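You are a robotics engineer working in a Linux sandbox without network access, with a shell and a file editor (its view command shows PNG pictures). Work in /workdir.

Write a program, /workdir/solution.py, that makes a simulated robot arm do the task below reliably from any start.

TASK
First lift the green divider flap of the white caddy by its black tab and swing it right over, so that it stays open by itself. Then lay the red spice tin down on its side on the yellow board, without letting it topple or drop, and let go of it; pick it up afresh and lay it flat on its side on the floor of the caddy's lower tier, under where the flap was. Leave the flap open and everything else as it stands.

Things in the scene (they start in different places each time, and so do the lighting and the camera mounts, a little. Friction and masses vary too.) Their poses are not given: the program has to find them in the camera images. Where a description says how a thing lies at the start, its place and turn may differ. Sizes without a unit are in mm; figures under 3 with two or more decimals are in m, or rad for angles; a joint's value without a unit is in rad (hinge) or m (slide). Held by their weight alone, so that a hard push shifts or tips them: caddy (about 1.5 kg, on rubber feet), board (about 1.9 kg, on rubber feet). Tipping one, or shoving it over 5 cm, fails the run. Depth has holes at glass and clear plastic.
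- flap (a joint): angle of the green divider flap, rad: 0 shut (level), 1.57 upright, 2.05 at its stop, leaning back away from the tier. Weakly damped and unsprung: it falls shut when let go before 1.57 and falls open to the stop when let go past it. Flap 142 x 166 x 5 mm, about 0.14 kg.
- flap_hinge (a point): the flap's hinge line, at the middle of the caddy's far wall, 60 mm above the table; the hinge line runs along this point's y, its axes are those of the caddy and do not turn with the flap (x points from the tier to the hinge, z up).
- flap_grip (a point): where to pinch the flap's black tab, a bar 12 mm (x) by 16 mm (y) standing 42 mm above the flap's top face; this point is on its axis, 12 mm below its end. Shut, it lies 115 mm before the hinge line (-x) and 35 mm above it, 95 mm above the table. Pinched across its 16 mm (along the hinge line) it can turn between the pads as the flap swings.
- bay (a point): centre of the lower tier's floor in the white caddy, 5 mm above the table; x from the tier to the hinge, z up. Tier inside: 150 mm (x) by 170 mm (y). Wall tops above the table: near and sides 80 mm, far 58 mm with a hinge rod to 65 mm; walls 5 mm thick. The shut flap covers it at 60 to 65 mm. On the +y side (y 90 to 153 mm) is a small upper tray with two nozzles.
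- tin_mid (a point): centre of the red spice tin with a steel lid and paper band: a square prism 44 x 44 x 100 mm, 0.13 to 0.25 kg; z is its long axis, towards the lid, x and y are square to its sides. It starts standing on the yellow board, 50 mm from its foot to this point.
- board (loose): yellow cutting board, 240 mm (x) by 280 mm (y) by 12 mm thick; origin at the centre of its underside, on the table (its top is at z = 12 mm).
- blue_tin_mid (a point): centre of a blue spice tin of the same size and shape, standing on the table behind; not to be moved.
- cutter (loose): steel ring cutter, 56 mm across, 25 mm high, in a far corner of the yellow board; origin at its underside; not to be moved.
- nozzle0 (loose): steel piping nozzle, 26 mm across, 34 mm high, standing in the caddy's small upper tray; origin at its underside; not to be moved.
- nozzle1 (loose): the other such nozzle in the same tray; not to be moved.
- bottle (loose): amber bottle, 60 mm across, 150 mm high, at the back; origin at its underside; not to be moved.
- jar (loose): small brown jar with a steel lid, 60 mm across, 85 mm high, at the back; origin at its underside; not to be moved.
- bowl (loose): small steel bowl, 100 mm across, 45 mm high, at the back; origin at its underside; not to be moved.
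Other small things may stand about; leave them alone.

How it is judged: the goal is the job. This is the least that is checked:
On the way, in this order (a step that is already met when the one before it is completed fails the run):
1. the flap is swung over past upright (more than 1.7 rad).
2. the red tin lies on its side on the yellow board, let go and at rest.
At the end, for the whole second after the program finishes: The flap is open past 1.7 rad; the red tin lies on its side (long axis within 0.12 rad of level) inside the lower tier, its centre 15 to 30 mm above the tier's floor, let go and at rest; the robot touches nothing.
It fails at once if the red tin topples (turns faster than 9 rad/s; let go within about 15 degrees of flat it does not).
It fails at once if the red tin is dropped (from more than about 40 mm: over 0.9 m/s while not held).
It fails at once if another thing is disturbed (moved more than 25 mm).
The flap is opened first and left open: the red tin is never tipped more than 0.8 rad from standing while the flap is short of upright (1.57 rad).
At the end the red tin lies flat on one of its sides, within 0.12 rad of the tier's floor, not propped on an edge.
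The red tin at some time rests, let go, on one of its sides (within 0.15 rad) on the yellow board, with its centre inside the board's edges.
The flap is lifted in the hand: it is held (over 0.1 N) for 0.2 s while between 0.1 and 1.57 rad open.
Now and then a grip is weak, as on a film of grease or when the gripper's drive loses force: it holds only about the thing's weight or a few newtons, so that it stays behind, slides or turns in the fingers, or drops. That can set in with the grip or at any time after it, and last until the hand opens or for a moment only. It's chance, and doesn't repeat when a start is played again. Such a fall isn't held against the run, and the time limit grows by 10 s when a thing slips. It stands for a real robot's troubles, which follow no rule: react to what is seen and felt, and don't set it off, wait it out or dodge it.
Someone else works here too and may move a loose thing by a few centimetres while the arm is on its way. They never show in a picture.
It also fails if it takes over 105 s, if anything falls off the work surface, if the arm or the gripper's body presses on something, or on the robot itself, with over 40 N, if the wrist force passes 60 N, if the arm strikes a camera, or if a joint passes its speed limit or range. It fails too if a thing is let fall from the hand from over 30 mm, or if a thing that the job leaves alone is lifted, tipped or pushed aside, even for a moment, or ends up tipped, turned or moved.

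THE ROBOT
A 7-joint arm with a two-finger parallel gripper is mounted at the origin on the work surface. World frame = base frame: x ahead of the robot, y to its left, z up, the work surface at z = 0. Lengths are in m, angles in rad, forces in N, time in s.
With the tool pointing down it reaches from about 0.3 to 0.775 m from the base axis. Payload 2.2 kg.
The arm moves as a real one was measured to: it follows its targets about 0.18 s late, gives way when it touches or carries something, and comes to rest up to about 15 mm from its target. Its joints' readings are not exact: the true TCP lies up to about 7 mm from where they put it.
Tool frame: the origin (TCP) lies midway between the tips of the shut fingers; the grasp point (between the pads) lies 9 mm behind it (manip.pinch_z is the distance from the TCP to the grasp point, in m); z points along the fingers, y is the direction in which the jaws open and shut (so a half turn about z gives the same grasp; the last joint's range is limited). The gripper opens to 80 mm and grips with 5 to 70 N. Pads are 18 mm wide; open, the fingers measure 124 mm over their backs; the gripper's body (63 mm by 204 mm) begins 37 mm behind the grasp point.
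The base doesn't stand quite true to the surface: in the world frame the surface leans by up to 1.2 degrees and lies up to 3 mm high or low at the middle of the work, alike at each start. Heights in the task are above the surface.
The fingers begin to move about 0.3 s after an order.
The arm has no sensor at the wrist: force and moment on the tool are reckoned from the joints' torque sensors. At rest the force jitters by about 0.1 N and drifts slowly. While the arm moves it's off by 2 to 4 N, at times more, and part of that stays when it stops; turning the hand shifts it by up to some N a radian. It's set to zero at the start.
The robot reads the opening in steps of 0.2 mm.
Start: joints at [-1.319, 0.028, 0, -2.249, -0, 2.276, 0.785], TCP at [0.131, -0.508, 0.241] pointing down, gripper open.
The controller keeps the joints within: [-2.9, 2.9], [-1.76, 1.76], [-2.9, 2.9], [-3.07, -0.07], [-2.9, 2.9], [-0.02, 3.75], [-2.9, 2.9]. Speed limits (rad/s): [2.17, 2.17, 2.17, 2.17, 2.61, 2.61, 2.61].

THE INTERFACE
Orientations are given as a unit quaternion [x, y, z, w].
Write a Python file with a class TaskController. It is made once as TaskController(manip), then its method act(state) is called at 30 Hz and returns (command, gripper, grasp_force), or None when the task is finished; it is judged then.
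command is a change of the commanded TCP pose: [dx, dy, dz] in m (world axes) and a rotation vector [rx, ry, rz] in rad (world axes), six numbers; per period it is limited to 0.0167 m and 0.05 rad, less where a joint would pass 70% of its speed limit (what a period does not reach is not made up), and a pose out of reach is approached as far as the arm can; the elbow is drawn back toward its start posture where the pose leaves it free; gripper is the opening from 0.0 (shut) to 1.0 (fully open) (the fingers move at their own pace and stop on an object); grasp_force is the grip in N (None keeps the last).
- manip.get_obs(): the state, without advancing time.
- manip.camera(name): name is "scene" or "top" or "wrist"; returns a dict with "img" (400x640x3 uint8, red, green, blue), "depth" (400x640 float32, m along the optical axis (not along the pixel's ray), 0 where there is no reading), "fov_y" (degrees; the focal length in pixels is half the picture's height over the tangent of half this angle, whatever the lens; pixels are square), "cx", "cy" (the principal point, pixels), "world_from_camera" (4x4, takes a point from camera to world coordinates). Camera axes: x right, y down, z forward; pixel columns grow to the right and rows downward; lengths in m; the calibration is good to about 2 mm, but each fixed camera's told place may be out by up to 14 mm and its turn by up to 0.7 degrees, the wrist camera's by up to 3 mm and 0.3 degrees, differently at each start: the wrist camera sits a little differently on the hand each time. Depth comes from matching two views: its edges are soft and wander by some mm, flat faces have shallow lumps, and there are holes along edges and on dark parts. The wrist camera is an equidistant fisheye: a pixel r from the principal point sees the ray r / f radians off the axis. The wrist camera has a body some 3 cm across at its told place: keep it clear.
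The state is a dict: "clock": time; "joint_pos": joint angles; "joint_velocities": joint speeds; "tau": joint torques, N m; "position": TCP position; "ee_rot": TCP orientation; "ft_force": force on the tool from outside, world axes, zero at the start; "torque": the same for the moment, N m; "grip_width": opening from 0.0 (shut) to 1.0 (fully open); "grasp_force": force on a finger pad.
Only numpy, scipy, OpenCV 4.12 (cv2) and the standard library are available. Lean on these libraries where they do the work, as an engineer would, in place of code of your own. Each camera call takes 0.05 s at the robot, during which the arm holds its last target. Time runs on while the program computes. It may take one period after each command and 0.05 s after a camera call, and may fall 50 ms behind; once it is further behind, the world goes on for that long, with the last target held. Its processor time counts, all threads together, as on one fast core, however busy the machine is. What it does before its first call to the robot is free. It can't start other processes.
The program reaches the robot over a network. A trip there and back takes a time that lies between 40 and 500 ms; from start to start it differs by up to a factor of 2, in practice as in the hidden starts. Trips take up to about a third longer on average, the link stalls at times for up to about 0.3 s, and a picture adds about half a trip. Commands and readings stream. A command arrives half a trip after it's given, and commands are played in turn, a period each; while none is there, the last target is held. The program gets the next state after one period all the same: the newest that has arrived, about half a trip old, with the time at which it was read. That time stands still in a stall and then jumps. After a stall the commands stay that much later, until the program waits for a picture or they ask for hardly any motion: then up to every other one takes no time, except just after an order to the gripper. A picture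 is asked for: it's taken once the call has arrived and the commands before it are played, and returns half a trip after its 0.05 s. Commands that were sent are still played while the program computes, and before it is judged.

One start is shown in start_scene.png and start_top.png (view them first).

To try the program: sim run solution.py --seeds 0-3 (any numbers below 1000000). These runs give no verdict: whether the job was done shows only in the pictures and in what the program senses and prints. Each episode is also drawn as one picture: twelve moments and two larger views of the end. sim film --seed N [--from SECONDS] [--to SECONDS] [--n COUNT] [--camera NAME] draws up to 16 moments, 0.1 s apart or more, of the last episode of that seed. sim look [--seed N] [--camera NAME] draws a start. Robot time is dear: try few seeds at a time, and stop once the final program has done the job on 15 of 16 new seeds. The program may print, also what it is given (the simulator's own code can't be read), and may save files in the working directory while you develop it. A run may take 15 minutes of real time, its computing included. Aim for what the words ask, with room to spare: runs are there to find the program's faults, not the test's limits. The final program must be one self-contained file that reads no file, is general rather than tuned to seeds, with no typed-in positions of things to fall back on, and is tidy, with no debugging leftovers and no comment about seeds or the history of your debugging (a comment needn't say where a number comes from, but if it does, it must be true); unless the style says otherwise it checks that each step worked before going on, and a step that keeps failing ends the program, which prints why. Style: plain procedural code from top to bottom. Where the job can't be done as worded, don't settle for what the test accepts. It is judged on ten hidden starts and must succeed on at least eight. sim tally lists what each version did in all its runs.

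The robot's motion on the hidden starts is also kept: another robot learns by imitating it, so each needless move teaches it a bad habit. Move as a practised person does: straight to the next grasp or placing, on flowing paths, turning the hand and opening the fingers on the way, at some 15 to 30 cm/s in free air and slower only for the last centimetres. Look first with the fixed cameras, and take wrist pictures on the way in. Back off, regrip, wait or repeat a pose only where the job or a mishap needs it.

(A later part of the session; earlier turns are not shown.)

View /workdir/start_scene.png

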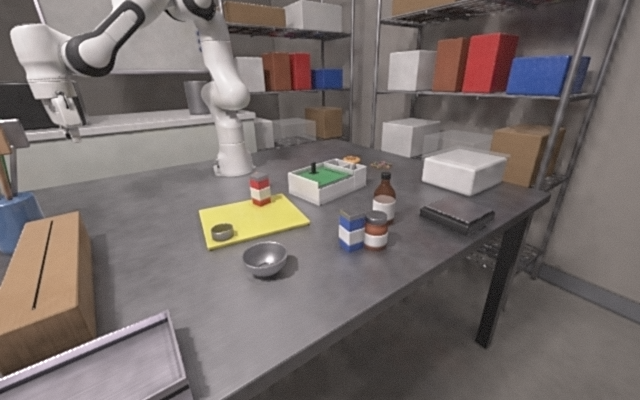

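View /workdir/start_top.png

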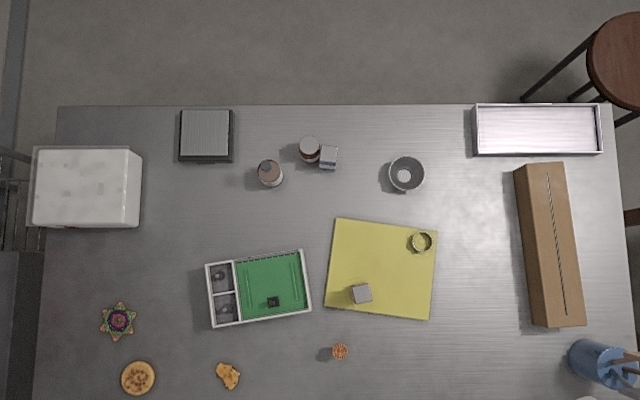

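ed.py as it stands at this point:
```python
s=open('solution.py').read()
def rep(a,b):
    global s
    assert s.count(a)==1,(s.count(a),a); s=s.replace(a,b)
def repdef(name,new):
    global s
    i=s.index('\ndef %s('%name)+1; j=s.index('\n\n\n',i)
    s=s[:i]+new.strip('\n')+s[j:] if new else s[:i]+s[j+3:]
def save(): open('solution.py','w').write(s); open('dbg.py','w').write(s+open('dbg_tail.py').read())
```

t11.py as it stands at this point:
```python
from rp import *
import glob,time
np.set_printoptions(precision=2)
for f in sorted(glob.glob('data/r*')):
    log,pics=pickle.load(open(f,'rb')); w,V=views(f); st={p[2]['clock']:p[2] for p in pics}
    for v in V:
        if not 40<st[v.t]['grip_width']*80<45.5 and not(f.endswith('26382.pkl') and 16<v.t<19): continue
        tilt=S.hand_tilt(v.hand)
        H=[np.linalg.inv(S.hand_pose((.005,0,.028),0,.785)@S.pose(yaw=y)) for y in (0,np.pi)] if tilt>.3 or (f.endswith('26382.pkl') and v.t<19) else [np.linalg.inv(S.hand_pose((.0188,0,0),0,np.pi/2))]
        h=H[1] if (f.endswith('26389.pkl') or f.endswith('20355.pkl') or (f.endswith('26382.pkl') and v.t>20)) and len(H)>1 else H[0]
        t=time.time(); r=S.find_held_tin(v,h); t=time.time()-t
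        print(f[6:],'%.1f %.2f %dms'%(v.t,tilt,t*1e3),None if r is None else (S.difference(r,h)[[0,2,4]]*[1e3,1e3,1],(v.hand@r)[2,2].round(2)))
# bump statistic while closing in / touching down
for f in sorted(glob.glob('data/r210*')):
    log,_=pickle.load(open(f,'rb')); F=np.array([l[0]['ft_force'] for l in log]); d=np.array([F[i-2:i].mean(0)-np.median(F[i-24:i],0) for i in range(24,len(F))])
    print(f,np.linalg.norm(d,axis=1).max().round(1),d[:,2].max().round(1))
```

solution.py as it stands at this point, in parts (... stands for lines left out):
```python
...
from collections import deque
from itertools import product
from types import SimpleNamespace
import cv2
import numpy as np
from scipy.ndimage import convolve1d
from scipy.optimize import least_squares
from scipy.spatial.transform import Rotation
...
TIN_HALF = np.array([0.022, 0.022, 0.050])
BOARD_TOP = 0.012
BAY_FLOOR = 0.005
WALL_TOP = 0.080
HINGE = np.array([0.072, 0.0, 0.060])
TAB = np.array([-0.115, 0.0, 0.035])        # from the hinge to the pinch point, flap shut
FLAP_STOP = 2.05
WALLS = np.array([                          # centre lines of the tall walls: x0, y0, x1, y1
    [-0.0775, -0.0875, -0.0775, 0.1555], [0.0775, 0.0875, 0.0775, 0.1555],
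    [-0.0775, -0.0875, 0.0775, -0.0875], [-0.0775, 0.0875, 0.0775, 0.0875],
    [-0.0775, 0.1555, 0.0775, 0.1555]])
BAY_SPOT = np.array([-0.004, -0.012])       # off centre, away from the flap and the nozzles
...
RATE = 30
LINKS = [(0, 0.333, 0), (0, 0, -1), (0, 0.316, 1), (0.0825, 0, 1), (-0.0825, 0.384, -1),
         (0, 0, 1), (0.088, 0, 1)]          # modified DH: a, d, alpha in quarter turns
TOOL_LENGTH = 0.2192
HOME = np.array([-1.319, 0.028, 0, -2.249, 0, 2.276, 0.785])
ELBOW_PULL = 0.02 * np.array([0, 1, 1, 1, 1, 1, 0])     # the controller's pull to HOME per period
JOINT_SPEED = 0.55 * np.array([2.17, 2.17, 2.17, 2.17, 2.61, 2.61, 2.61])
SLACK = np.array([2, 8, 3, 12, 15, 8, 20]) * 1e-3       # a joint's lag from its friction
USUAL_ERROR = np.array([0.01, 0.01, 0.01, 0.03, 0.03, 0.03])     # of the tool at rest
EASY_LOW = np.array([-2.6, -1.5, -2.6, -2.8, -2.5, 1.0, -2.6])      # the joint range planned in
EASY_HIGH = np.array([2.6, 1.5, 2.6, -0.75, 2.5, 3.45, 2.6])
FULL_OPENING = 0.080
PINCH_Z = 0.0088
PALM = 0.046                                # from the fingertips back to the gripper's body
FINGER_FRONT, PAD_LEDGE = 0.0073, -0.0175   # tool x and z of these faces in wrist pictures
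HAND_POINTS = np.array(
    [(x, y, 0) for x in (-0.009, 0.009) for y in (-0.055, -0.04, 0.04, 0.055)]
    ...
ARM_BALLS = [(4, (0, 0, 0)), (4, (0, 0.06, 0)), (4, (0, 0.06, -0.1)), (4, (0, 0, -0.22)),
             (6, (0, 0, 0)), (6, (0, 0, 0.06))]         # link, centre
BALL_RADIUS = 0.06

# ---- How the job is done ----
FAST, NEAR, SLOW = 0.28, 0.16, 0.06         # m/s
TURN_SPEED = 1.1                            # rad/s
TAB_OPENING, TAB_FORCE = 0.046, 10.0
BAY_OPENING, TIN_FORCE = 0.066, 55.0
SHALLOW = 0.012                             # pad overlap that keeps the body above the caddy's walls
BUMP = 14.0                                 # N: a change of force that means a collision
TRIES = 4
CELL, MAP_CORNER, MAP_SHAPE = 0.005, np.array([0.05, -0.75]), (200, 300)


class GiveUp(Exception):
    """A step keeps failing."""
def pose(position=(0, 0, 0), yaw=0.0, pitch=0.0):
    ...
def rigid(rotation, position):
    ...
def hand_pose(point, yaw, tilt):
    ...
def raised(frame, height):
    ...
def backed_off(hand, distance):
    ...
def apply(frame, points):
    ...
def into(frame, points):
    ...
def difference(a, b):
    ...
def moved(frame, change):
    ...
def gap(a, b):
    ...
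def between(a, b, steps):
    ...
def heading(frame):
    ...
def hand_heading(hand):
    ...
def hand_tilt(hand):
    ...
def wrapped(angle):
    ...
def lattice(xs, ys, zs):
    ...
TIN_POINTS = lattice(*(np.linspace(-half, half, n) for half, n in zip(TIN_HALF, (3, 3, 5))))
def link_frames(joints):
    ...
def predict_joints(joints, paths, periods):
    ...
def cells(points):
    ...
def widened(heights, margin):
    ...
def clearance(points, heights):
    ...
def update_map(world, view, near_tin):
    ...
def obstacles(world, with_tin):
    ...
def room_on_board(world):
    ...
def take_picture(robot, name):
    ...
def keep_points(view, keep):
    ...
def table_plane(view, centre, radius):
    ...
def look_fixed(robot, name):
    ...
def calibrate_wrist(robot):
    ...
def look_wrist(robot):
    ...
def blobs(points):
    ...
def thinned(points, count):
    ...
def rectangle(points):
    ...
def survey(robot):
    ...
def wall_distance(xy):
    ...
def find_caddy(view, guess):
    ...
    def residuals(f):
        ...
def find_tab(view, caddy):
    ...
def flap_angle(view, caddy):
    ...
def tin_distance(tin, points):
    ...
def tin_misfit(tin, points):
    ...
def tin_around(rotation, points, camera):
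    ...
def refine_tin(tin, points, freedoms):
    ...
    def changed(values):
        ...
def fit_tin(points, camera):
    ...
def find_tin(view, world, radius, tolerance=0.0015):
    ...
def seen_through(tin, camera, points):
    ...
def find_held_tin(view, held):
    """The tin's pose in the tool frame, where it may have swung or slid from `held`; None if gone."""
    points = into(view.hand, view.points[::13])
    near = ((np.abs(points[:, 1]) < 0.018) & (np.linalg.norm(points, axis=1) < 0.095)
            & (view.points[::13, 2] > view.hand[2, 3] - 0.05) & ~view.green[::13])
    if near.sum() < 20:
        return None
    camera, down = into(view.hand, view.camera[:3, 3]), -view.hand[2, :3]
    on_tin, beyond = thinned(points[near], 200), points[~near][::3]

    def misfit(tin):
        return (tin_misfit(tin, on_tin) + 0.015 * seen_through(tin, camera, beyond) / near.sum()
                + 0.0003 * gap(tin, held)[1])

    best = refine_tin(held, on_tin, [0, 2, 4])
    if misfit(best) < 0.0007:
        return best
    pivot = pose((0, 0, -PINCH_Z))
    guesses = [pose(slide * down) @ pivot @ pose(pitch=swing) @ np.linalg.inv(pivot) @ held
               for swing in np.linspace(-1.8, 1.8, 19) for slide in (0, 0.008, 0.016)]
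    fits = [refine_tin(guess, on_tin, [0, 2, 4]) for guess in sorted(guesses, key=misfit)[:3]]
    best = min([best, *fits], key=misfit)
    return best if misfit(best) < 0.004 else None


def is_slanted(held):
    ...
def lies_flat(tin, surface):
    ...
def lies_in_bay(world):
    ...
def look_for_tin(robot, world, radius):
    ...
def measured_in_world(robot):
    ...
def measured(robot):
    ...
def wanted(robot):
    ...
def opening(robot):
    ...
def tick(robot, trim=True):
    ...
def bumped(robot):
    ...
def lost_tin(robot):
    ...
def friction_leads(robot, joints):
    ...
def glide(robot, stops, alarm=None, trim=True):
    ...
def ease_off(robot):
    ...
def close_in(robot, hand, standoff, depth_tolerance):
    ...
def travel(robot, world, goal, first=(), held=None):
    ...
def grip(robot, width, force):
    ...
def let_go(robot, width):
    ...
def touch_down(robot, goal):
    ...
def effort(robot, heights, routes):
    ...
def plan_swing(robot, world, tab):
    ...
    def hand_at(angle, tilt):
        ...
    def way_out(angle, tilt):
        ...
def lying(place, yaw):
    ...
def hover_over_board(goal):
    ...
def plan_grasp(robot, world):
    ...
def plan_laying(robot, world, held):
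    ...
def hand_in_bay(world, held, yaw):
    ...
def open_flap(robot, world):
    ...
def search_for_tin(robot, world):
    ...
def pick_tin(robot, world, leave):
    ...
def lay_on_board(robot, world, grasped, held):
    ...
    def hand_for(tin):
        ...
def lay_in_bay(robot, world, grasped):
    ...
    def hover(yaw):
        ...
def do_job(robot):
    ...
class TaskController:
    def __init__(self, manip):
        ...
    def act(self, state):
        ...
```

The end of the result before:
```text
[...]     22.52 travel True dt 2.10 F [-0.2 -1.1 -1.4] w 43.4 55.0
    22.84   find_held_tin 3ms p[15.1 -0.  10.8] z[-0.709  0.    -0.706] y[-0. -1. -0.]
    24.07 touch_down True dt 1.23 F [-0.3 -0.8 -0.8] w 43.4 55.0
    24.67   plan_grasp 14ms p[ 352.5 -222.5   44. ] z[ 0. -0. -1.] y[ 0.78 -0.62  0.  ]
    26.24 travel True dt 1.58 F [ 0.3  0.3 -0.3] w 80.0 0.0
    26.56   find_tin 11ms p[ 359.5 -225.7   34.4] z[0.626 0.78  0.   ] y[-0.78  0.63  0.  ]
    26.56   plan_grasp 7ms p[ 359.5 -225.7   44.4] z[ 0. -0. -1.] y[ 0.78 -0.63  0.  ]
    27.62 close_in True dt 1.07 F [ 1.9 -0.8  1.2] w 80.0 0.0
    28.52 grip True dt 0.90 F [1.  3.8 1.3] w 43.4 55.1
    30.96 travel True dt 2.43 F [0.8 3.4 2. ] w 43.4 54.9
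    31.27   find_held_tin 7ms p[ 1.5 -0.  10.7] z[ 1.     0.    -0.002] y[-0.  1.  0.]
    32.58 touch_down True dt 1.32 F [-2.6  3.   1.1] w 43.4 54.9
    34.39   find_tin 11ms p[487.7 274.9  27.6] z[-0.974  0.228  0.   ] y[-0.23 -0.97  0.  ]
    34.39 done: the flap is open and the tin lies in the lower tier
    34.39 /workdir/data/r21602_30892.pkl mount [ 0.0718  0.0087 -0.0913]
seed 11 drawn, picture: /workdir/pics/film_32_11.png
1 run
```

```bash
cd /workdir; python3 - <<'E'
from ed import *
rep("""                + 0.0003 * gap(tin, held)[1])""","""                + 0.3 * max(0, tin_distance(tin, pivot[None, :3, 3])[0] - 0.004)
                + 0.0003 * gap(tin, held)[1])""")
rep("""    pivot = pose((0, 0, -PINCH_Z))
    guesses""","    guesses")
rep("""    on_tin, beyond = thinned(points[near], 200), points[~near][::3]
""","""    on_tin, beyond = thinned(points[near], 200), points[~near][::3]
    pivot = pose((0, 0, -PINCH_Z))
""")
rep("""    def misfit(tin):
""",'''    def misfit(tin):
        """Low if the tin fits the points, hides nothing seen, is between the pads and swung little."""
''')
rep("BUMP = 14.0","BUMP = 16.0")
save()
E
OMP_NUM_THREADS=1 python3 t11.py | grep -E '26382|None'; sed -n '1,75p;175,215p;395,900p' solution.py; awk 'length>108' solution.py; python3 -m pyflakes solution.py 2>/dev/null
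```

```text
21457_26382.pkl 16.2 0.71 62ms (array([-58.59,  22.26,  -1.53]), np.float64(1.0))
21457_26382.pkl 18.2 0.75 52ms (array([-45.91,  -7.05,  -1.46]), np.float64(1.0))
21457_26382.pkl 18.9 0.72 51ms (array([-45.71,  -6.91,  -1.46]), np.float64(1.0))
21457_26382.pkl 25.8 0.73 7ms (array([ 3.68, -4.44,  0.  ]), np.float64(0.06))
21457_26382.pkl 33.3 0.01 6ms (array([-0.04,  1.56, -0.  ]), np.float64(0.01))
21621_30885.pkl 17.3 0.76 57ms None
21621_30885.pkl 19.4 0.79 50ms None
21621_30885.pkl 21.7 0.71 0ms None
"""Open the caddy's flap, lay the red tin on the board, then move it into the caddy.

The job is one script (do_job, at the end) made of generators that yield a command per period.
Poses are 4x4 matrices in the table frame: the world frame, re-levelled on the table at each
wrist picture, so that z is the height above the table. Lengths are in m, angles in rad.
"""
from collections import deque
from itertools import product
from types import SimpleNamespace

import cv2
import numpy as np
from scipy.ndimage import convolve1d
from scipy.optimize import least_squares
from scipy.spatial.transform import Rotation

cv2.setNumThreads(1)

# ---- The things (caddy frame: origin on the table under the middle of the bay) ----
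TIN_HALF = np.array([0.022, 0.022, 0.050])
BOARD_TOP = 0.012
BAY_FLOOR = 0.005
WALL_TOP = 0.080
HINGE = np.array([0.072, 0.0, 0.060])
TAB = np.array([-0.115, 0.0, 0.035])        # from the hinge to the pinch point, flap shut
FLAP_STOP = 2.05
WALLS = np.array([                          # centre lines of the tall walls: x0, y0, x1, y1
    [-0.0775, -0.0875, -0.0775, 0.1555], [0.0775, 0.0875, 0.0775, 0.1555],
    [-0.0775, -0.0875, 0.0775, -0.0875], [-0.0775, 0.0875, 0.0775, 0.0875],
    [-0.0775, 0.1555, 0.0775, 0.1555]])
BAY_SPOT = np.array([-0.004, -0.012])       # off centre, away from the flap and the nozzles

# ---- The robot ----
RATE = 30
LINKS = [(0, 0.333, 0), (0, 0, -1), (0, 0.316, 1), (0.0825, 0, 1), (-0.0825, 0.384, -1),
         (0, 0, 1), (0.088, 0, 1)]          # modified DH: a, d, alpha in quarter turns
TOOL_LENGTH = 0.2192
HOME = np.array([-1.319, 0.028, 0, -2.249, 0, 2.276, 0.785])
ELBOW_PULL = 0.02 * np.array([0, 1, 1, 1, 1, 1, 0])     # the controller's pull to HOME per period
JOINT_SPEED = 0.55 * np.array([2.17, 2.17, 2.17, 2.17, 2.61, 2.61, 2.61])
SLACK = np.array([2, 8, 3, 12, 15, 8, 20]) * 1e-3       # a joint's lag from its friction
USUAL_ERROR = np.array([0.01, 0.01, 0.01, 0.03, 0.03, 0.03])     # of the tool at rest
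EASY_LOW = np.array([-2.6, -1.5, -2.6, -2.8, -2.5, 1.0, -2.6])      # the joint range planned in
EASY_HIGH = np.array([2.6, 1.5, 2.6, -0.75, 2.5, 3.45, 2.6])
FULL_OPENING = 0.080
PINCH_Z = 0.0088
PALM = 0.046                                # from the fingertips back to the gripper's body
FINGER_FRONT, PAD_LEDGE = 0.0073, -0.0175   # tool x and z of these faces in wrist pictures
HAND_POINTS = np.array(
    [(x, y, 0) for x in (-0.009, 0.009) for y in (-0.055, -0.04, 0.04, 0.055)]
    + [(x, y, z) for x, z in ((-0.028, -PALM), (0.028, -PALM), (-0.033, -0.1), (0.033, -0.1))
       for y in np.linspace(-0.102, 0.102, 7)]
    + [(x, y, z) for x, z in ((0.06, -0.075), (0.088, -0.08), (0.088, -0.11))
       for y in (-0.008, 0.03)])            # fingers, body, camera
ARM_BALLS = [(4, (0, 0, 0)), (4, (0, 0.06, 0)), (4, (0, 0.06, -0.1)), (4, (0, 0, -0.22)),
             (6, (0, 0, 0)), (6, (0, 0, 0.06))]         # link, centre
BALL_RADIUS = 0.06

# ---- How the job is done ----
FAST, NEAR, SLOW = 0.28, 0.16, 0.06         # m/s
TURN_SPEED = 1.1                            # rad/s
TAB_OPENING, TAB_FORCE = 0.046, 10.0
BAY_OPENING, TIN_FORCE = 0.066, 55.0
SHALLOW = 0.012                             # pad overlap that keeps the body above the caddy's walls
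BUMP = 16.0                                 # N: a change of force that means a collision
TRIES = 4
CELL, MAP_CORNER, MAP_SHAPE = 0.005, np.array([0.05, -0.75]), (200, 300)


class GiveUp(Exception):
    """A step keeps failing."""


# ======================================== Geometry ========================================

def predict_joints(joints, paths, periods):
    """Joints with which the controller follows world paths (n, k, 4, 4), `periods` to a step."""
    joints = np.tile(joints, (len(paths), 1))
    out = np.zeros(paths.shape[:2] + (7,))
    for k in range(paths.shape[1]):
        frames = link_frames(joints)
        tool, axes, goal = frames[:, 7], frames[:, :7, :3, 2], paths[:, k]
        jac_t = np.concatenate([np.cross(axes, tool[:, None, :3, 3] - frames[:, :7, :3, 3]), axes], 2)
        turn = 0.5 * np.cross(tool[:, :3, :3], goal[:, :3, :3], axis=1).sum(2)
        error = np.concatenate([goal[:, :3, 3] - tool[:, :3, 3], turn], 1)[..., None]
        pull = (periods * ELBOW_PULL * (HOME - joints))[..., None]
        jac = jac_t.swapaxes(1, 2)
        step = pull + jac_t @ np.linalg.solve(jac @ jac_t + 1e-4 * np.eye(6), error - jac @ pull)
        out[:, k] = joints = joints + np.clip(step[..., 0], -0.6, 0.6)
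    return out


# ====================================== Obstacle map ======================================

def cells(points):
    index = ((points[..., :2] - MAP_CORNER) / CELL).astype(int)
    return np.clip(index[..., 0], 0, MAP_SHAPE[0] - 1), np.clip(index[..., 1], 0, MAP_SHAPE[1] - 1)


def widened(heights, margin):
    size = 2 * round(margin / CELL) + 1
    return cv2.dilate(heights, cv2.getStructuringElement(cv2.MORPH_ELLIPSE, (size, size)))


def clearance(points, heights):
    """Least height of each set of points above a height map."""
    return (points[..., 2] - heights[cells(points)]).min(-1)


def update_map(world, view, near_tin):
    """Overwrite the map where a view shows something other than the tin."""
    keep = view.points[:, 2] < np.where(near_tin, BOARD_TOP + 0.005, 0.25)
    seen = np.full(MAP_SHAPE, -1, np.float32)
    np.maximum.at(seen, cells(view.points[keep]), view.points[keep, 2].astype(np.float32))
    known = seen > -0.02
    world.heights[known] = seen[known]

def find_caddy(view, guess):
    """Fit the caddy's walls to the wall tops in a wrist picture; None if they do not match."""
    points = into(guess, view.points[~view.green & (np.abs(view.points[:, 2] - WALL_TOP) < 0.0035)])
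    points = thinned(points[(np.abs(points[:, :2] - (0, 0.034)) < (0.14, 0.18)).all(1)], 300)
    if len(points) < 60:
        return None
    shifts = lattice(*[np.linspace(-0.048, 0.048, 13)] * 2, [0.0])
    misfit = np.minimum(wall_distance(thinned(points, 50) - shifts[:, None]), 0.012).mean(1)
    fit = np.array([*shifts[(misfit + 0.01 * np.linalg.norm(shifts, axis=1)).argmin(), :2], 0])

    def residuals(f):
        return np.r_[wall_distance(into(pose((*f[:2], 0), f[2]), points)), 0.05 * f[:2]]

    for scale in (0.006, 0.002):
        fit = least_squares(residuals, fit, loss="cauchy", f_scale=scale, x_scale=(1, 1, 10),
                            ftol=1e-3, max_nfev=12).x
    return guess @ pose((*fit[:2], 0), fit[2]) if np.mean(residuals(fit) < 0.004) > 0.55 else None


def find_tab(view, caddy):
    """The tab's pinch point, from its end face; None if the shut flap's tab is not there."""
    points = into(caddy, view.points) - HINGE - TAB
    end = points[(np.abs(points - (0, 0, 0.012)) < (0.02, 0.02, 0.004)).all(1)]
    if len(end) < 20:
        return None
    return HINGE + TAB + (*np.percentile(end[:, :2], (5, 95), axis=0).mean(0), 0)


def flap_angle(view, caddy):
    """How far the flap is open; None if it is out of sight."""
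    x, y, z = (into(caddy, view.points[view.green]) - HINGE).T
    on = (np.abs(y) < 0.09) & (np.hypot(x, z) > 0.03) & (np.hypot(x, z) < 0.16) & (z > -0.01)
    return np.median(np.arctan2(z[on], -x[on])) if on.sum() > 80 else None


def tin_distance(tin, points):
    """Signed distance of points from the surface of a tin."""
    over = np.abs(into(tin, points)) - TIN_HALF
    return np.linalg.norm(np.maximum(over, 0), axis=1) + np.minimum(over.max(1), 0)


def tin_misfit(tin, points):
    return np.minimum(np.abs(tin_distance(tin, points)), 0.008).mean()


def tin_around(rotation, points, camera):
    """A tin of given rotation, centred on the points or, if part is hidden, at their near side."""
    low, high = np.percentile(points @ rotation, (0.5, 99.5), axis=0)
    middle = (low + high) / 2
    anchored = np.where(camera[:3, 3] @ rotation > middle, high - TIN_HALF, low + TIN_HALF)
    return rigid(rotation, rotation @ np.where(high - low > 2 * TIN_HALF - 0.005, middle, anchored))


def refine_tin(tin, points, freedoms):
    """Least-squares fit of a tin to points, changing only the given parts of its pose."""
    def changed(values):
        change = np.zeros(6)
        change[freedoms] = values
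        return moved(tin, change * (1, 1, 1, 20, 20, 20))

    fit = least_squares(lambda f: np.r_[tin_distance(changed(f), points), 0.3 * f],
                        np.zeros(len(freedoms)), loss="soft_l1", f_scale=0.001, x_scale=0.003,
                        ftol=1e-3, max_nfev=12)
    return changed(fit.x)


def fit_tin(points, camera):
    """Pose of a free tin: standing, lying flat or, failing those, propped up at any angle."""
    points = thinned(points, 300)
    tall = np.percentile(points[:, 2], 98) > 0.08
    turns = [pose(yaw=a, pitch=0 if tall else np.pi / 2)[:3, :3]
             for a in np.linspace(0, np.pi / 2 if tall else np.pi, 15, endpoint=False)]
    tin = min((tin_around(r, points, camera) for r in turns), key=lambda t: tin_misfit(t, points))
    tin = refine_tin(tin, points, [0, 1, 2, 5])
    if tin_misfit(tin, points) < 0.0012:
        return tin
    axis = np.linalg.svd(points - points.mean(0), full_matrices=False)[2][0]
    along = pose(yaw=np.arctan2(axis[1], axis[0]), pitch=np.arccos(axis[2]))
    turns = [(along @ pose(pitch=p) @ pose(yaw=a))[:3, :3]
             for p in (-0.3, 0, 0.3) for a in np.linspace(0, np.pi / 2, 6, endpoint=False)]
    loose = min((tin_around(r, points, camera) for r in turns), key=lambda t: tin_misfit(t, points))
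    fits = [refine_tin(start, points, list(range(6))) for start in (tin, loose)]
    return min(fits, key=lambda t: tin_misfit(t, points))


def find_tin(view, world, radius, tolerance=0.0015):
    """The red tin nearest to where it is expected; None if there is none.

    Seen from above it hardly shows its colour, so a tin standing on the board counts as red.
    """
    expected, height = world.tin[:2, 3], view.points[:, 2]
    use = ((np.linalg.norm(view.points[:, :2] - expected, axis=1) < radius) & ~view.green
           & (height > 0.040) & (height < 0.17))
    points, red = view.points[use], view.red[use]
    local = into(world.caddy, points)
    at_caddy = (np.abs(local[:, :2] - (0.003, 0.034)) < (0.094, 0.134)).all(1) & (local[:, 2] < 0.094)
    in_bay = (np.abs(local[:, :2] + (0.002, 0)) < (0.067, 0.079)).all(1)
    points, red = points[in_bay | ~at_caddy], red[in_bay | ~at_caddy]
    groups = [k for k in blobs(points) if len(k) > 80]
    for k in sorted(groups, key=lambda k: np.linalg.norm(points[k, :2].mean(0) - expected))[:5]:
        stands_on_board = abs(np.percentile(points[k, 2], 98) - BOARD_TOP - 2 * TIN_HALF[2]) < 0.005
        if red[k].sum() < 15 and not stands_on_board:
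            continue
        tin = fit_tin(points[k], view.camera)
        size = np.ptp(np.percentile(into(tin, points[k]), (1, 99), axis=0), axis=0)
        if (tin_misfit(tin, points[k]) < tolerance and np.median(size) > 0.03
                and (size < 2 * TIN_HALF + 0.012).all() and apply(tin, TIN_POINTS)[:, 2].min() > -2 * tolerance):
            return tin
    return None


def seen_through(tin, camera, points):
    """How many of the points could not be seen from `camera` if the tin were there."""
    start = into(tin, camera)
    rays = into(tin, points) - start
    crossings = (np.multiply.outer((-1, 1), TIN_HALF - 0.004)[:, None] - start) / (rays + 1e-12)
    enter, leave = crossings.min(0).max(1), crossings.max(0).min(1)
    return np.sum((enter < leave) & (leave < 1))


def find_held_tin(view, held):
    """The tin's pose in the tool frame, where it may have swung or slid from `held`; None if gone."""
    points = into(view.hand, view.points[::13])
    near = ((np.abs(points[:, 1]) < 0.018) & (np.linalg.norm(points, axis=1) < 0.095)
            & (view.points[::13, 2] > view.hand[2, 3] - 0.05) & ~view.green[::13])
    if near.sum() < 20:
        return None
    camera, down = into(view.hand, view.camera[:3, 3]), -view.hand[2, :3]
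    on_tin, beyond = thinned(points[near], 200), points[~near][::3]
    pivot = pose((0, 0, -PINCH_Z))

    def misfit(tin):
        """Low if the tin fits the points, hides nothing seen, is between the pads and swung little."""
        return (tin_misfit(tin, on_tin) + 0.015 * seen_through(tin, camera, beyond) / near.sum()
                + 0.3 * max(0, tin_distance(tin, pivot[None, :3, 3])[0] - 0.004)
                + 0.0003 * gap(tin, held)[1])

    best = refine_tin(held, on_tin, [0, 2, 4])
    if misfit(best) < 0.0007:
        return best
    guesses = [pose(slide * down) @ pivot @ pose(pitch=swing) @ np.linalg.inv(pivot) @ held
               for swing in np.linspace(-1.8, 1.8, 19) for slide in (0, 0.008, 0.016)]
    fits = [refine_tin(guess, on_tin, [0, 2, 4]) for guess in sorted(guesses, key=misfit)[:3]]
    best = min([best, *fits], key=misfit)
    return best if misfit(best) < 0.004 else None


def is_slanted(held):
    return abs(held[2, 2]) > 0.3


def lies_flat(tin, surface):
    return (abs(tin[2, 2]) < 0.08 and np.abs(tin[2, :2]).max() > np.cos(0.1)
            and abs(tin[2, 3] - TIN_HALF[0] - surface) < 0.004)


def lies_in_bay(world):
    inside = np.abs(into(world.caddy, world.tin[:3, 3])[:2]) < 0.07
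    return bool(inside.all()) and lies_flat(world.tin, BAY_FLOOR)


def look_for_tin(robot, world, radius):
    """Record where a new wrist picture shows the tin, and what is around it. False if unseen."""
    view = look_wrist(robot)
    tin = find_tin(view, world, radius)
    if tin is None:
        return False
    world.tin = tin
    world.tin_has_rested |= lies_flat(tin, BOARD_TOP) and not lies_in_bay(world)
    update_map(world, view, tin_distance(tin, view.points) < 0.015)
    return True


# ========================================= Moving =========================================

def measured_in_world(robot):
    return rigid(Rotation.from_quat(robot.state["ee_rot"]).as_matrix(), robot.state["position"])


def measured(robot):
    return np.linalg.inv(robot.table) @ measured_in_world(robot)


def wanted(robot):
    return np.linalg.inv(robot.table) @ robot.target


def opening(robot):
    return robot.state["grip_width"] * FULL_OPENING


def tick(robot, trim=True):
    """Send one command. In slow, free motion, `trim` works off the arm's standing error."""
    robot.recent.append(robot.target)
    robot.forces.append(robot.state["ft_force"])
    recent, actual = np.array(robot.recent), measured_in_world(robot)
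    lately = gap(recent[0], robot.target)
< truncated lines 323-329 >
...= (0.08 if stuck else 0.035) * np.clip(difference(nearest, actual), -0.03, 0.03)
        # More than the arm's usual error means that a command was cut short: correct the tally.
        excess = robot.offset - np.clip(robot.offset, -USUAL_ERROR, USUAL_ERROR)
        robot.offset, robot.sent = robot.offset - excess, moved(robot.sent, -excess)
    robot.previous = robot.state
    command = difference(moved(robot.target, robot.lead + robot.offset), robot.sent)
    command /= max(1, np.linalg.norm(command[:3]) / 0.016, np.linalg.norm(command[3:]) / 0.048)
    robot.sent = moved(robot.sent, command)
    yield command, robot.opening / FULL_OPENING, robot.force


def bumped(robot):
    return np.linalg.norm(np.mean(list(robot.forces)[-2:], 0) - np.median(robot.forces, 0)) > BUMP


def lost_tin(robot):
    return abs(opening(robot) - 2 * TIN_HALF[0]) > 0.005


def friction_leads(robot, joints):
    """How far each pose of a joint path must be overshot to take up the joints' slack."""
    slack = [robot.slack]
    for step in np.diff(joints, axis=0):
        slack.append(np.clip(slack[-1] + 2 * step, -SLACK, SLACK))
    robot.slack = slack[-1]
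    pairs = zip(link_frames(joints + slack)[:, 7], link_frames(joints)[:, 7])
    return np.array([robot.lead] + [difference(*pair) for pair in pairs][1:])


def glide(robot, stops, alarm=None, trim=True):
    """Flow through (pose, speed) stops, rounding the corners. False if `alarm` cuts it short.

    After a bump the target is eased back to where the arm was, so that it stops pushing.
    """
    path, times = [wanted(robot)], []
    for goal, speed in stops:
        distance, angle = gap(goal, path[-1])
        duration = max(distance / speed, angle / TURN_SPEED, 1e-3)
        steps = int(np.ceil(duration * RATE / 3))
        path += list(between(path[-1], goal, steps))
        times += [duration / steps] * steps
    path = robot.table @ np.array(path)
    joints = predict_joints(robot.state["joint_pos"], path[None, [0, 0, *range(len(path))]], 3)[0, 2:]
    times = np.maximum(times, (np.abs(np.diff(joints, axis=0)) / JOINT_SPEED).max(1))
    clock = np.r_[0, np.cumsum(times)]
    quats = Rotation.from_matrix(path[:, :3, :3]).as_quat()
    quats[1:] *= np.cumprod(np.sign((quats[1:] * quats[:-1]).sum(1)))[:, None]
    columns = np.c_[path[:, :3, 3], quats, friction_leads(robot, joints)].T
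    periods = np.arange(-4, clock[-1] * RATE + 6) / RATE
    samples = convolve1d([np.interp(periods, clock, column) for column in columns],
                         np.hanning(13) / np.hanning(13).sum(), mode="nearest")
    for sample in samples.T:
        if alarm and alarm(robot):
            if bumped(robot):
                yield from ease_off(robot)
            return False
        robot.target = rigid(Rotation.from_quat(sample[3:7]).as_matrix(), sample[:3])
        robot.lead = sample[7:]
        yield from tick(robot, trim)
    return True


def ease_off(robot):
    yield from glide(robot, [(measured(robot), FAST)], trim=False)


def close_in(robot, hand, standoff, depth_tolerance):
    """Slide the open fingers along their axis onto `hand`. False on a bump or if they stay far off."""
    stops = [(backed_off(hand, standoff), NEAR), (backed_off(hand, 0.014), NEAR), (hand, SLOW)]
    if not (yield from glide(robot, stops, bumped)):
        return False
    for _ in range(3 * RATE):
        if bumped(robot):
            break
        error = np.abs(into(hand, measured(robot)[:3, 3]))
        if (error < (0.006, 0.005, depth_tolerance)).all() and gap(hand, measured(robot))[1] < 0.04:
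            return True
        yield from tick(robot)
    yield from ease_off(robot)
    return False


def travel(robot, world, goal, first=(), held=None):
    """Go to `goal` by way of the stops in `first`, arching over what is in between."""
    path = between(first[-1][0] if first else wanted(robot), goal, 20)
    points = HAND_POINTS if held is None else np.vstack([HAND_POINTS, apply(held, TIN_POINTS)])
    heights = widened(obstacles(world, with_tin=held is None), 0.02)
    lift = np.r_[0, np.maximum(0, 0.025 - clearance(apply(path, points), heights))]
    lift[-1] = 0
    for _ in range(200):
        lift[1:-1] = np.maximum(lift[1:-1], (lift[:-2] + lift[2:]) / 2)
    stops = [*first, *((raised(hand, up), FAST) for hand, up in zip(path, lift[1:]))]
    return (yield from glide(robot, stops, None if held is None else lost_tin))


def grip(robot, width, force):
    """Shut the fingers, again if they squeeze too weakly. True if they hold something of that width."""
    for _ in range(2):
        robot.opening, robot.force = 0.0, force
        before, touching = opening(robot), 0
        for _ in range(2 * RATE):
            yield from tick(robot, trim=opening(robot) > width + 0.015)
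            touching += opening(robot) < min(width + 0.004, before - 0.002)
            if touching > 12 or (touching > 1 and robot.state["grasp_force"] > 0.8 * force):
                break
        if abs(opening(robot) - width) > 0.004:
            return False
        if robot.state["grasp_force"] > 0.8 * force:
            return True
        print("the grip is weak")
        yield from let_go(robot, width + 0.012)
    return False


def let_go(robot, width):
    """Open the fingers to `width` and wait until they have come away."""
    free = min(opening(robot) + 0.006, width - 0.002)
    robot.opening = width
    for _ in range(2 * RATE):
        if opening(robot) > free:
            return
        yield from tick(robot, trim=False)
    raise GiveUp("the fingers do not open")


def touch_down(robot, goal):
    """Lower the held tin until it rests with the hand at `goal`. False if it slips or snags."""
    drop = wanted(robot)[2, 3] - goal[2, 3]
    stops = [(raised(goal, 0.85 * drop), NEAR), (raised(goal, 0.015), NEAR), (raised(goal, -0.002), 0.05)]
    if not (yield from glide(robot, stops, lambda r: lost_tin(r) or bumped(r))):
        return False
    for period in range(2 * RATE):
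        if lost_tin(robot) or bumped(robot) or measured(robot)[2, 3] < goal[2, 3] + 0.0025:
            break
        if period > 12:
            robot.target = raised(robot.target, -0.0003)
        yield from tick(robot, trim=False)
    if lost_tin(robot) or measured(robot)[2, 3] > goal[2, 3] + 0.006:
        yield from ease_off(robot)
        return False
    robot.target = raised(robot.target, 0.002)
    return True


# ======================================== Planning ========================================

def effort(robot, heights, routes):
    """Cost of each route (up to four hand poses): joint travel, strain and nearness to things.

    Routes that leave the arm's range, or run into something after their first pose, cost inf.
    """
    start = wanted(robot)
    paths = np.array([np.concatenate(list(map(between, [start, *route], route, (12, 4, 10, 8))))
                      for route in routes])
    joints = predict_joints(robot.state["joint_pos"], robot.table @ paths, 4)
    travelled = np.linalg.norm(np.diff(joints, axis=1), axis=2).sum(1)
    beyond = np.maximum(EASY_LOW - joints, joints - EASY_HIGH)[:, 5:].max((1, 2))
    paths, joints = paths[:, 11:], joints[:, 11:]
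    frames = np.linalg.inv(robot.table) @ link_frames(joints.reshape(-1, 7))
    missed = np.abs(frames[:, 7, :3, 3].reshape(len(paths), -1, 3) - paths[..., :3, 3]).max((1, 2))
    balls = np.concatenate([apply(frames[:, link], np.array([at])) for link, at in ARM_BALLS], 1)
    arm_room = clearance(balls.reshape(len(paths), -1, 3), widened(heights, BALL_RADIUS)) - BALL_RADIUS
    hand = apply(paths, HAND_POINTS).reshape(len(paths), -1, 3)
    room = np.minimum(arm_room, clearance(hand, widened(heights, 0.025)))
    tight = clearance(hand, widened(heights, 0.012)) < 0.004
    cost = travelled + 10 * np.maximum(0, beyond + 0.2) + 3 * np.clip(1 - room / 0.02, 0, 2) + 15 * tight
    possible = ((beyond < 0.15) & (missed < 0.02) & (arm_room > -0.01)
                & (clearance(hand, widened(heights, 0.005)) > -0.001))
    return np.where(possible, cost, np.inf)


def plan_swing(robot, world, tab):
    """Hand poses that swing the flap as far over as the arm reaches well, and one to leave by.

    The hand leans with the flap so that the flap's edge stays clear of the gripper's body.
    """
    def hand_at(angle, tilt):
        point = apply(pose(tab - TAB, 0, angle), TAB[None] + (0, 0, 0.002))[0]
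        return world.caddy @ hand_pose(point, 0, tilt)

    def way_out(angle, tilt):
        return backed_off(hand_at(angle, tilt), 0.065) @ pose(pitch=tilt / 2)

    ends = [(1.95, 0.5), (1.9, 0.42), (1.85, 0.33), (1.8, 0.24), (1.76, 0.15), (1.73, 0.07), (1.72, 0)]
    cost = effort(robot, world.heights, [[hand_at(*end), way_out(*end)] for end in ends])
    cost += 25 * (ends[0][0] - np.array(ends)[:, 0])
    if not np.isfinite(cost.min()):
        raise GiveUp("the flap cannot be swung over within the arm's reach")
    angle, tilt = ends[cost.argmin()]
    return [hand_at(angle * s, tilt * s ** 2) for s in np.linspace(0, 1, 25)], way_out(angle, tilt)


def lying(place, yaw):
    """A tin frame lying on the board at `place`, with x up."""
    return pose((*place, BOARD_TOP + TIN_HALF[0]), yaw, -np.pi / 2)


def hover_over_board(goal):
    """The hand pose above `goal` at which the tin would clear the board even if it swung down."""
    return raised(goal, max(0.03, BOARD_TOP + 0.095 - goal[2, 3]))


def plan_grasp(robot, world):
    """The best grasp of the tin: the hand's pose, the pose to look from, and the tin's frame.

    A lying tin is taken square-on at its middle, with the pad tips only. A standing one is taken
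    near its top on a slant, so that the hand ends on the opposite slant when the tin is laid down.
    In the tin's frame, x leaves the side that faces the hand, which will be uppermost.
    """
    tin = world.tin if world.tin[2, 2] >= 0 else world.tin @ pose(pitch=np.pi)
    standing = tin[2, 2] > 0.6
    if standing:        # holds: grasp point in the tin's frame, slant, penalty
        holds = [((0.005, 0, 0.028), np.pi / 4 + more, 2 * abs(more)) for more in (0, -0.13, 0.13)]
        standoff = 0.085
    else:
        holds = [((TIN_HALF[0] - SHALLOW + PINCH_Z + out, 0, along), np.pi / 2, 500 * out + 100 * abs(along))
                 for out in (0, 0.005) for along in (0, -0.02, 0.02)]
        standoff = 0.06
    options, cost = [], []
    for side, flip, (point, slant, penalty) in product(range(4), (0, np.pi), holds):
        frame = tin @ pose(yaw=side * np.pi / 2)
        hand = frame @ hand_pose(point, 0, slant) @ pose(yaw=flip)
        if hand_tilt(hand) < 1.05:
            options.append((hand, backed_off(hand, standoff), frame))
            cost.append(penalty + (3 if standing and flip else 0))     # would end with the camera low
    heights = obstacles(world, with_tin=False)
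    reach = effort(robot, heights, [(lookout, hand) for hand, lookout, _ in options]) + cost
    if not np.isfinite(reach.min()):
        raise GiveUp("there is no room to grasp the tin")
    if not standing:
        return options[reach.argmin()]

    # Of the good grasps, take the one that leads most easily to laying down and on to the caddy.
    room = room_on_board(world)
    middle = MAP_CORNER + CELL * np.array(np.unravel_index(room.argmax(), MAP_SHAPE))
    onward = hand_pose((*middle, 0.2), heading(world.caddy), 0)
    trials, routes = list(product(np.argsort(reach)[:7], (-1.2, -0.6, 0, 0.6, 1.2))), []
    for k, turn in trials:
        hand, lookout, frame = options[k]
        laid = lying(middle, heading(frame) + turn) @ np.linalg.inv(frame) @ hand
        routes.append((lookout, hand, hover_over_board(laid), onward))
    whole = effort(robot, heights, routes) + [cost[k] for k, _ in trials]
    return options[trials[whole.argmin()][0] if np.isfinite(whole.min()) else reach.argmin()]


def plan_laying(robot, world, held):
    """Where and at what heading to lay the tin on the board, with room to pick it up again."""
    room, heights = room_on_board(world), obstacles(world, with_tin=False)
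    wide, here = widened(heights, 0.025), wanted(robot)
    places = MAP_CORNER + (np.argwhere(room[::3, ::3] > 0.035) * 3 + 0.5) * CELL
    shifts = np.c_[places, np.zeros(len(places))][:, None]
    detour = (np.linalg.norm(places - here[:2, 3], axis=1)
              + 0.5 * np.linalg.norm(places - world.caddy[:2, 3], axis=1))
    options = []
    for yaw in heading(world.caddy) + np.linspace(0, 2 * np.pi, 16, endpoint=False):
        tin = lying((0, 0), yaw)
        hand = tin @ np.linalg.inv(held)
        if abs(wrapped(hand_heading(hand) - hand_heading(here))) > 2.5:
            continue
        again = hand_pose((0, 0, BOARD_TOP + 0.04), hand_heading(hand), 0)
        margin = room[cells(apply(tin, TIN_POINTS) + shifts)].min(1)
        headroom = clearance(np.vstack([apply(h, HAND_POINTS) for h in (hand, again)]) + shifts, wide)
        cost = (5 * detour + 50 * np.maximum(0, 0.045 - margin) + 3 * np.clip(1 - headroom / 0.02, 0, 2)
                + 0.8 * abs(wrapped(hand_heading(hand) - heading(world.caddy))))
        roomy = [k for k in np.argsort(cost) if margin[k] > 0.012]
        for k in roomy[:24:4]:
            shift = pose(shifts[k, 0])
            options.append((shift @ tin, [hover_over_board(shift @ hand), shift @ hand], cost[k]))
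    if options:
        cost = effort(robot, heights, [o[1] for o in options]) + [o[2] for o in options]
    if not options or not np.isfinite(cost.min()):
        raise GiveUp("there is no room to lay the tin on the board")
    return options[cost.argmin()][0]


def hand_in_bay(world, held, yaw):
    """The upright hand pose that rests the tin on the bay's floor, and what is left to fall."""
    hand = hand_pose((0, 0, 0), yaw, 0)
    points = apply(hand @ held, TIN_POINTS)
    rest = BAY_FLOOR - points[:, 2].min()
    lowest = WALL_TOP + 0.002 - PALM + PINCH_Z
    shift = (*(BAY_SPOT - points[:, :2].mean(0)), max(rest, lowest))
    return world.caddy @ pose(shift) @ hand, shift[2] - rest


# ======================================== The steps ========================================

def open_flap(robot, world):
    """Pinch the tab, swing the flap past upright, let go and see that it stays open."""
    leave = []
    for _ in range(TRIES):
        robot.opening = TAB_OPENING
        above = world.caddy @ hand_pose(HINGE + TAB + (0, 0, 0.075), 0, 0)
        yield from travel(robot, world, above, leave)
        view = look_wrist(robot)
        caddy = find_caddy(view, world.caddy)
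        if caddy is not None:
            world.caddy = caddy
        world.flap_open = (flap_angle(view, world.caddy) or 0) > 1.7
        if world.flap_open:
            return
        tab, leave = find_tab(view, world.caddy), []
                and (size < 2 * TIN_HALF + 0.012).all() and apply(tin, TIN_POINTS)[:, 2].min() > -2 * tolerance):
        holds = [((TIN_HALF[0] - SHALLOW + PINCH_Z + out, 0, along), np.pi / 2, 500 * out + 100 * abs(along))
```

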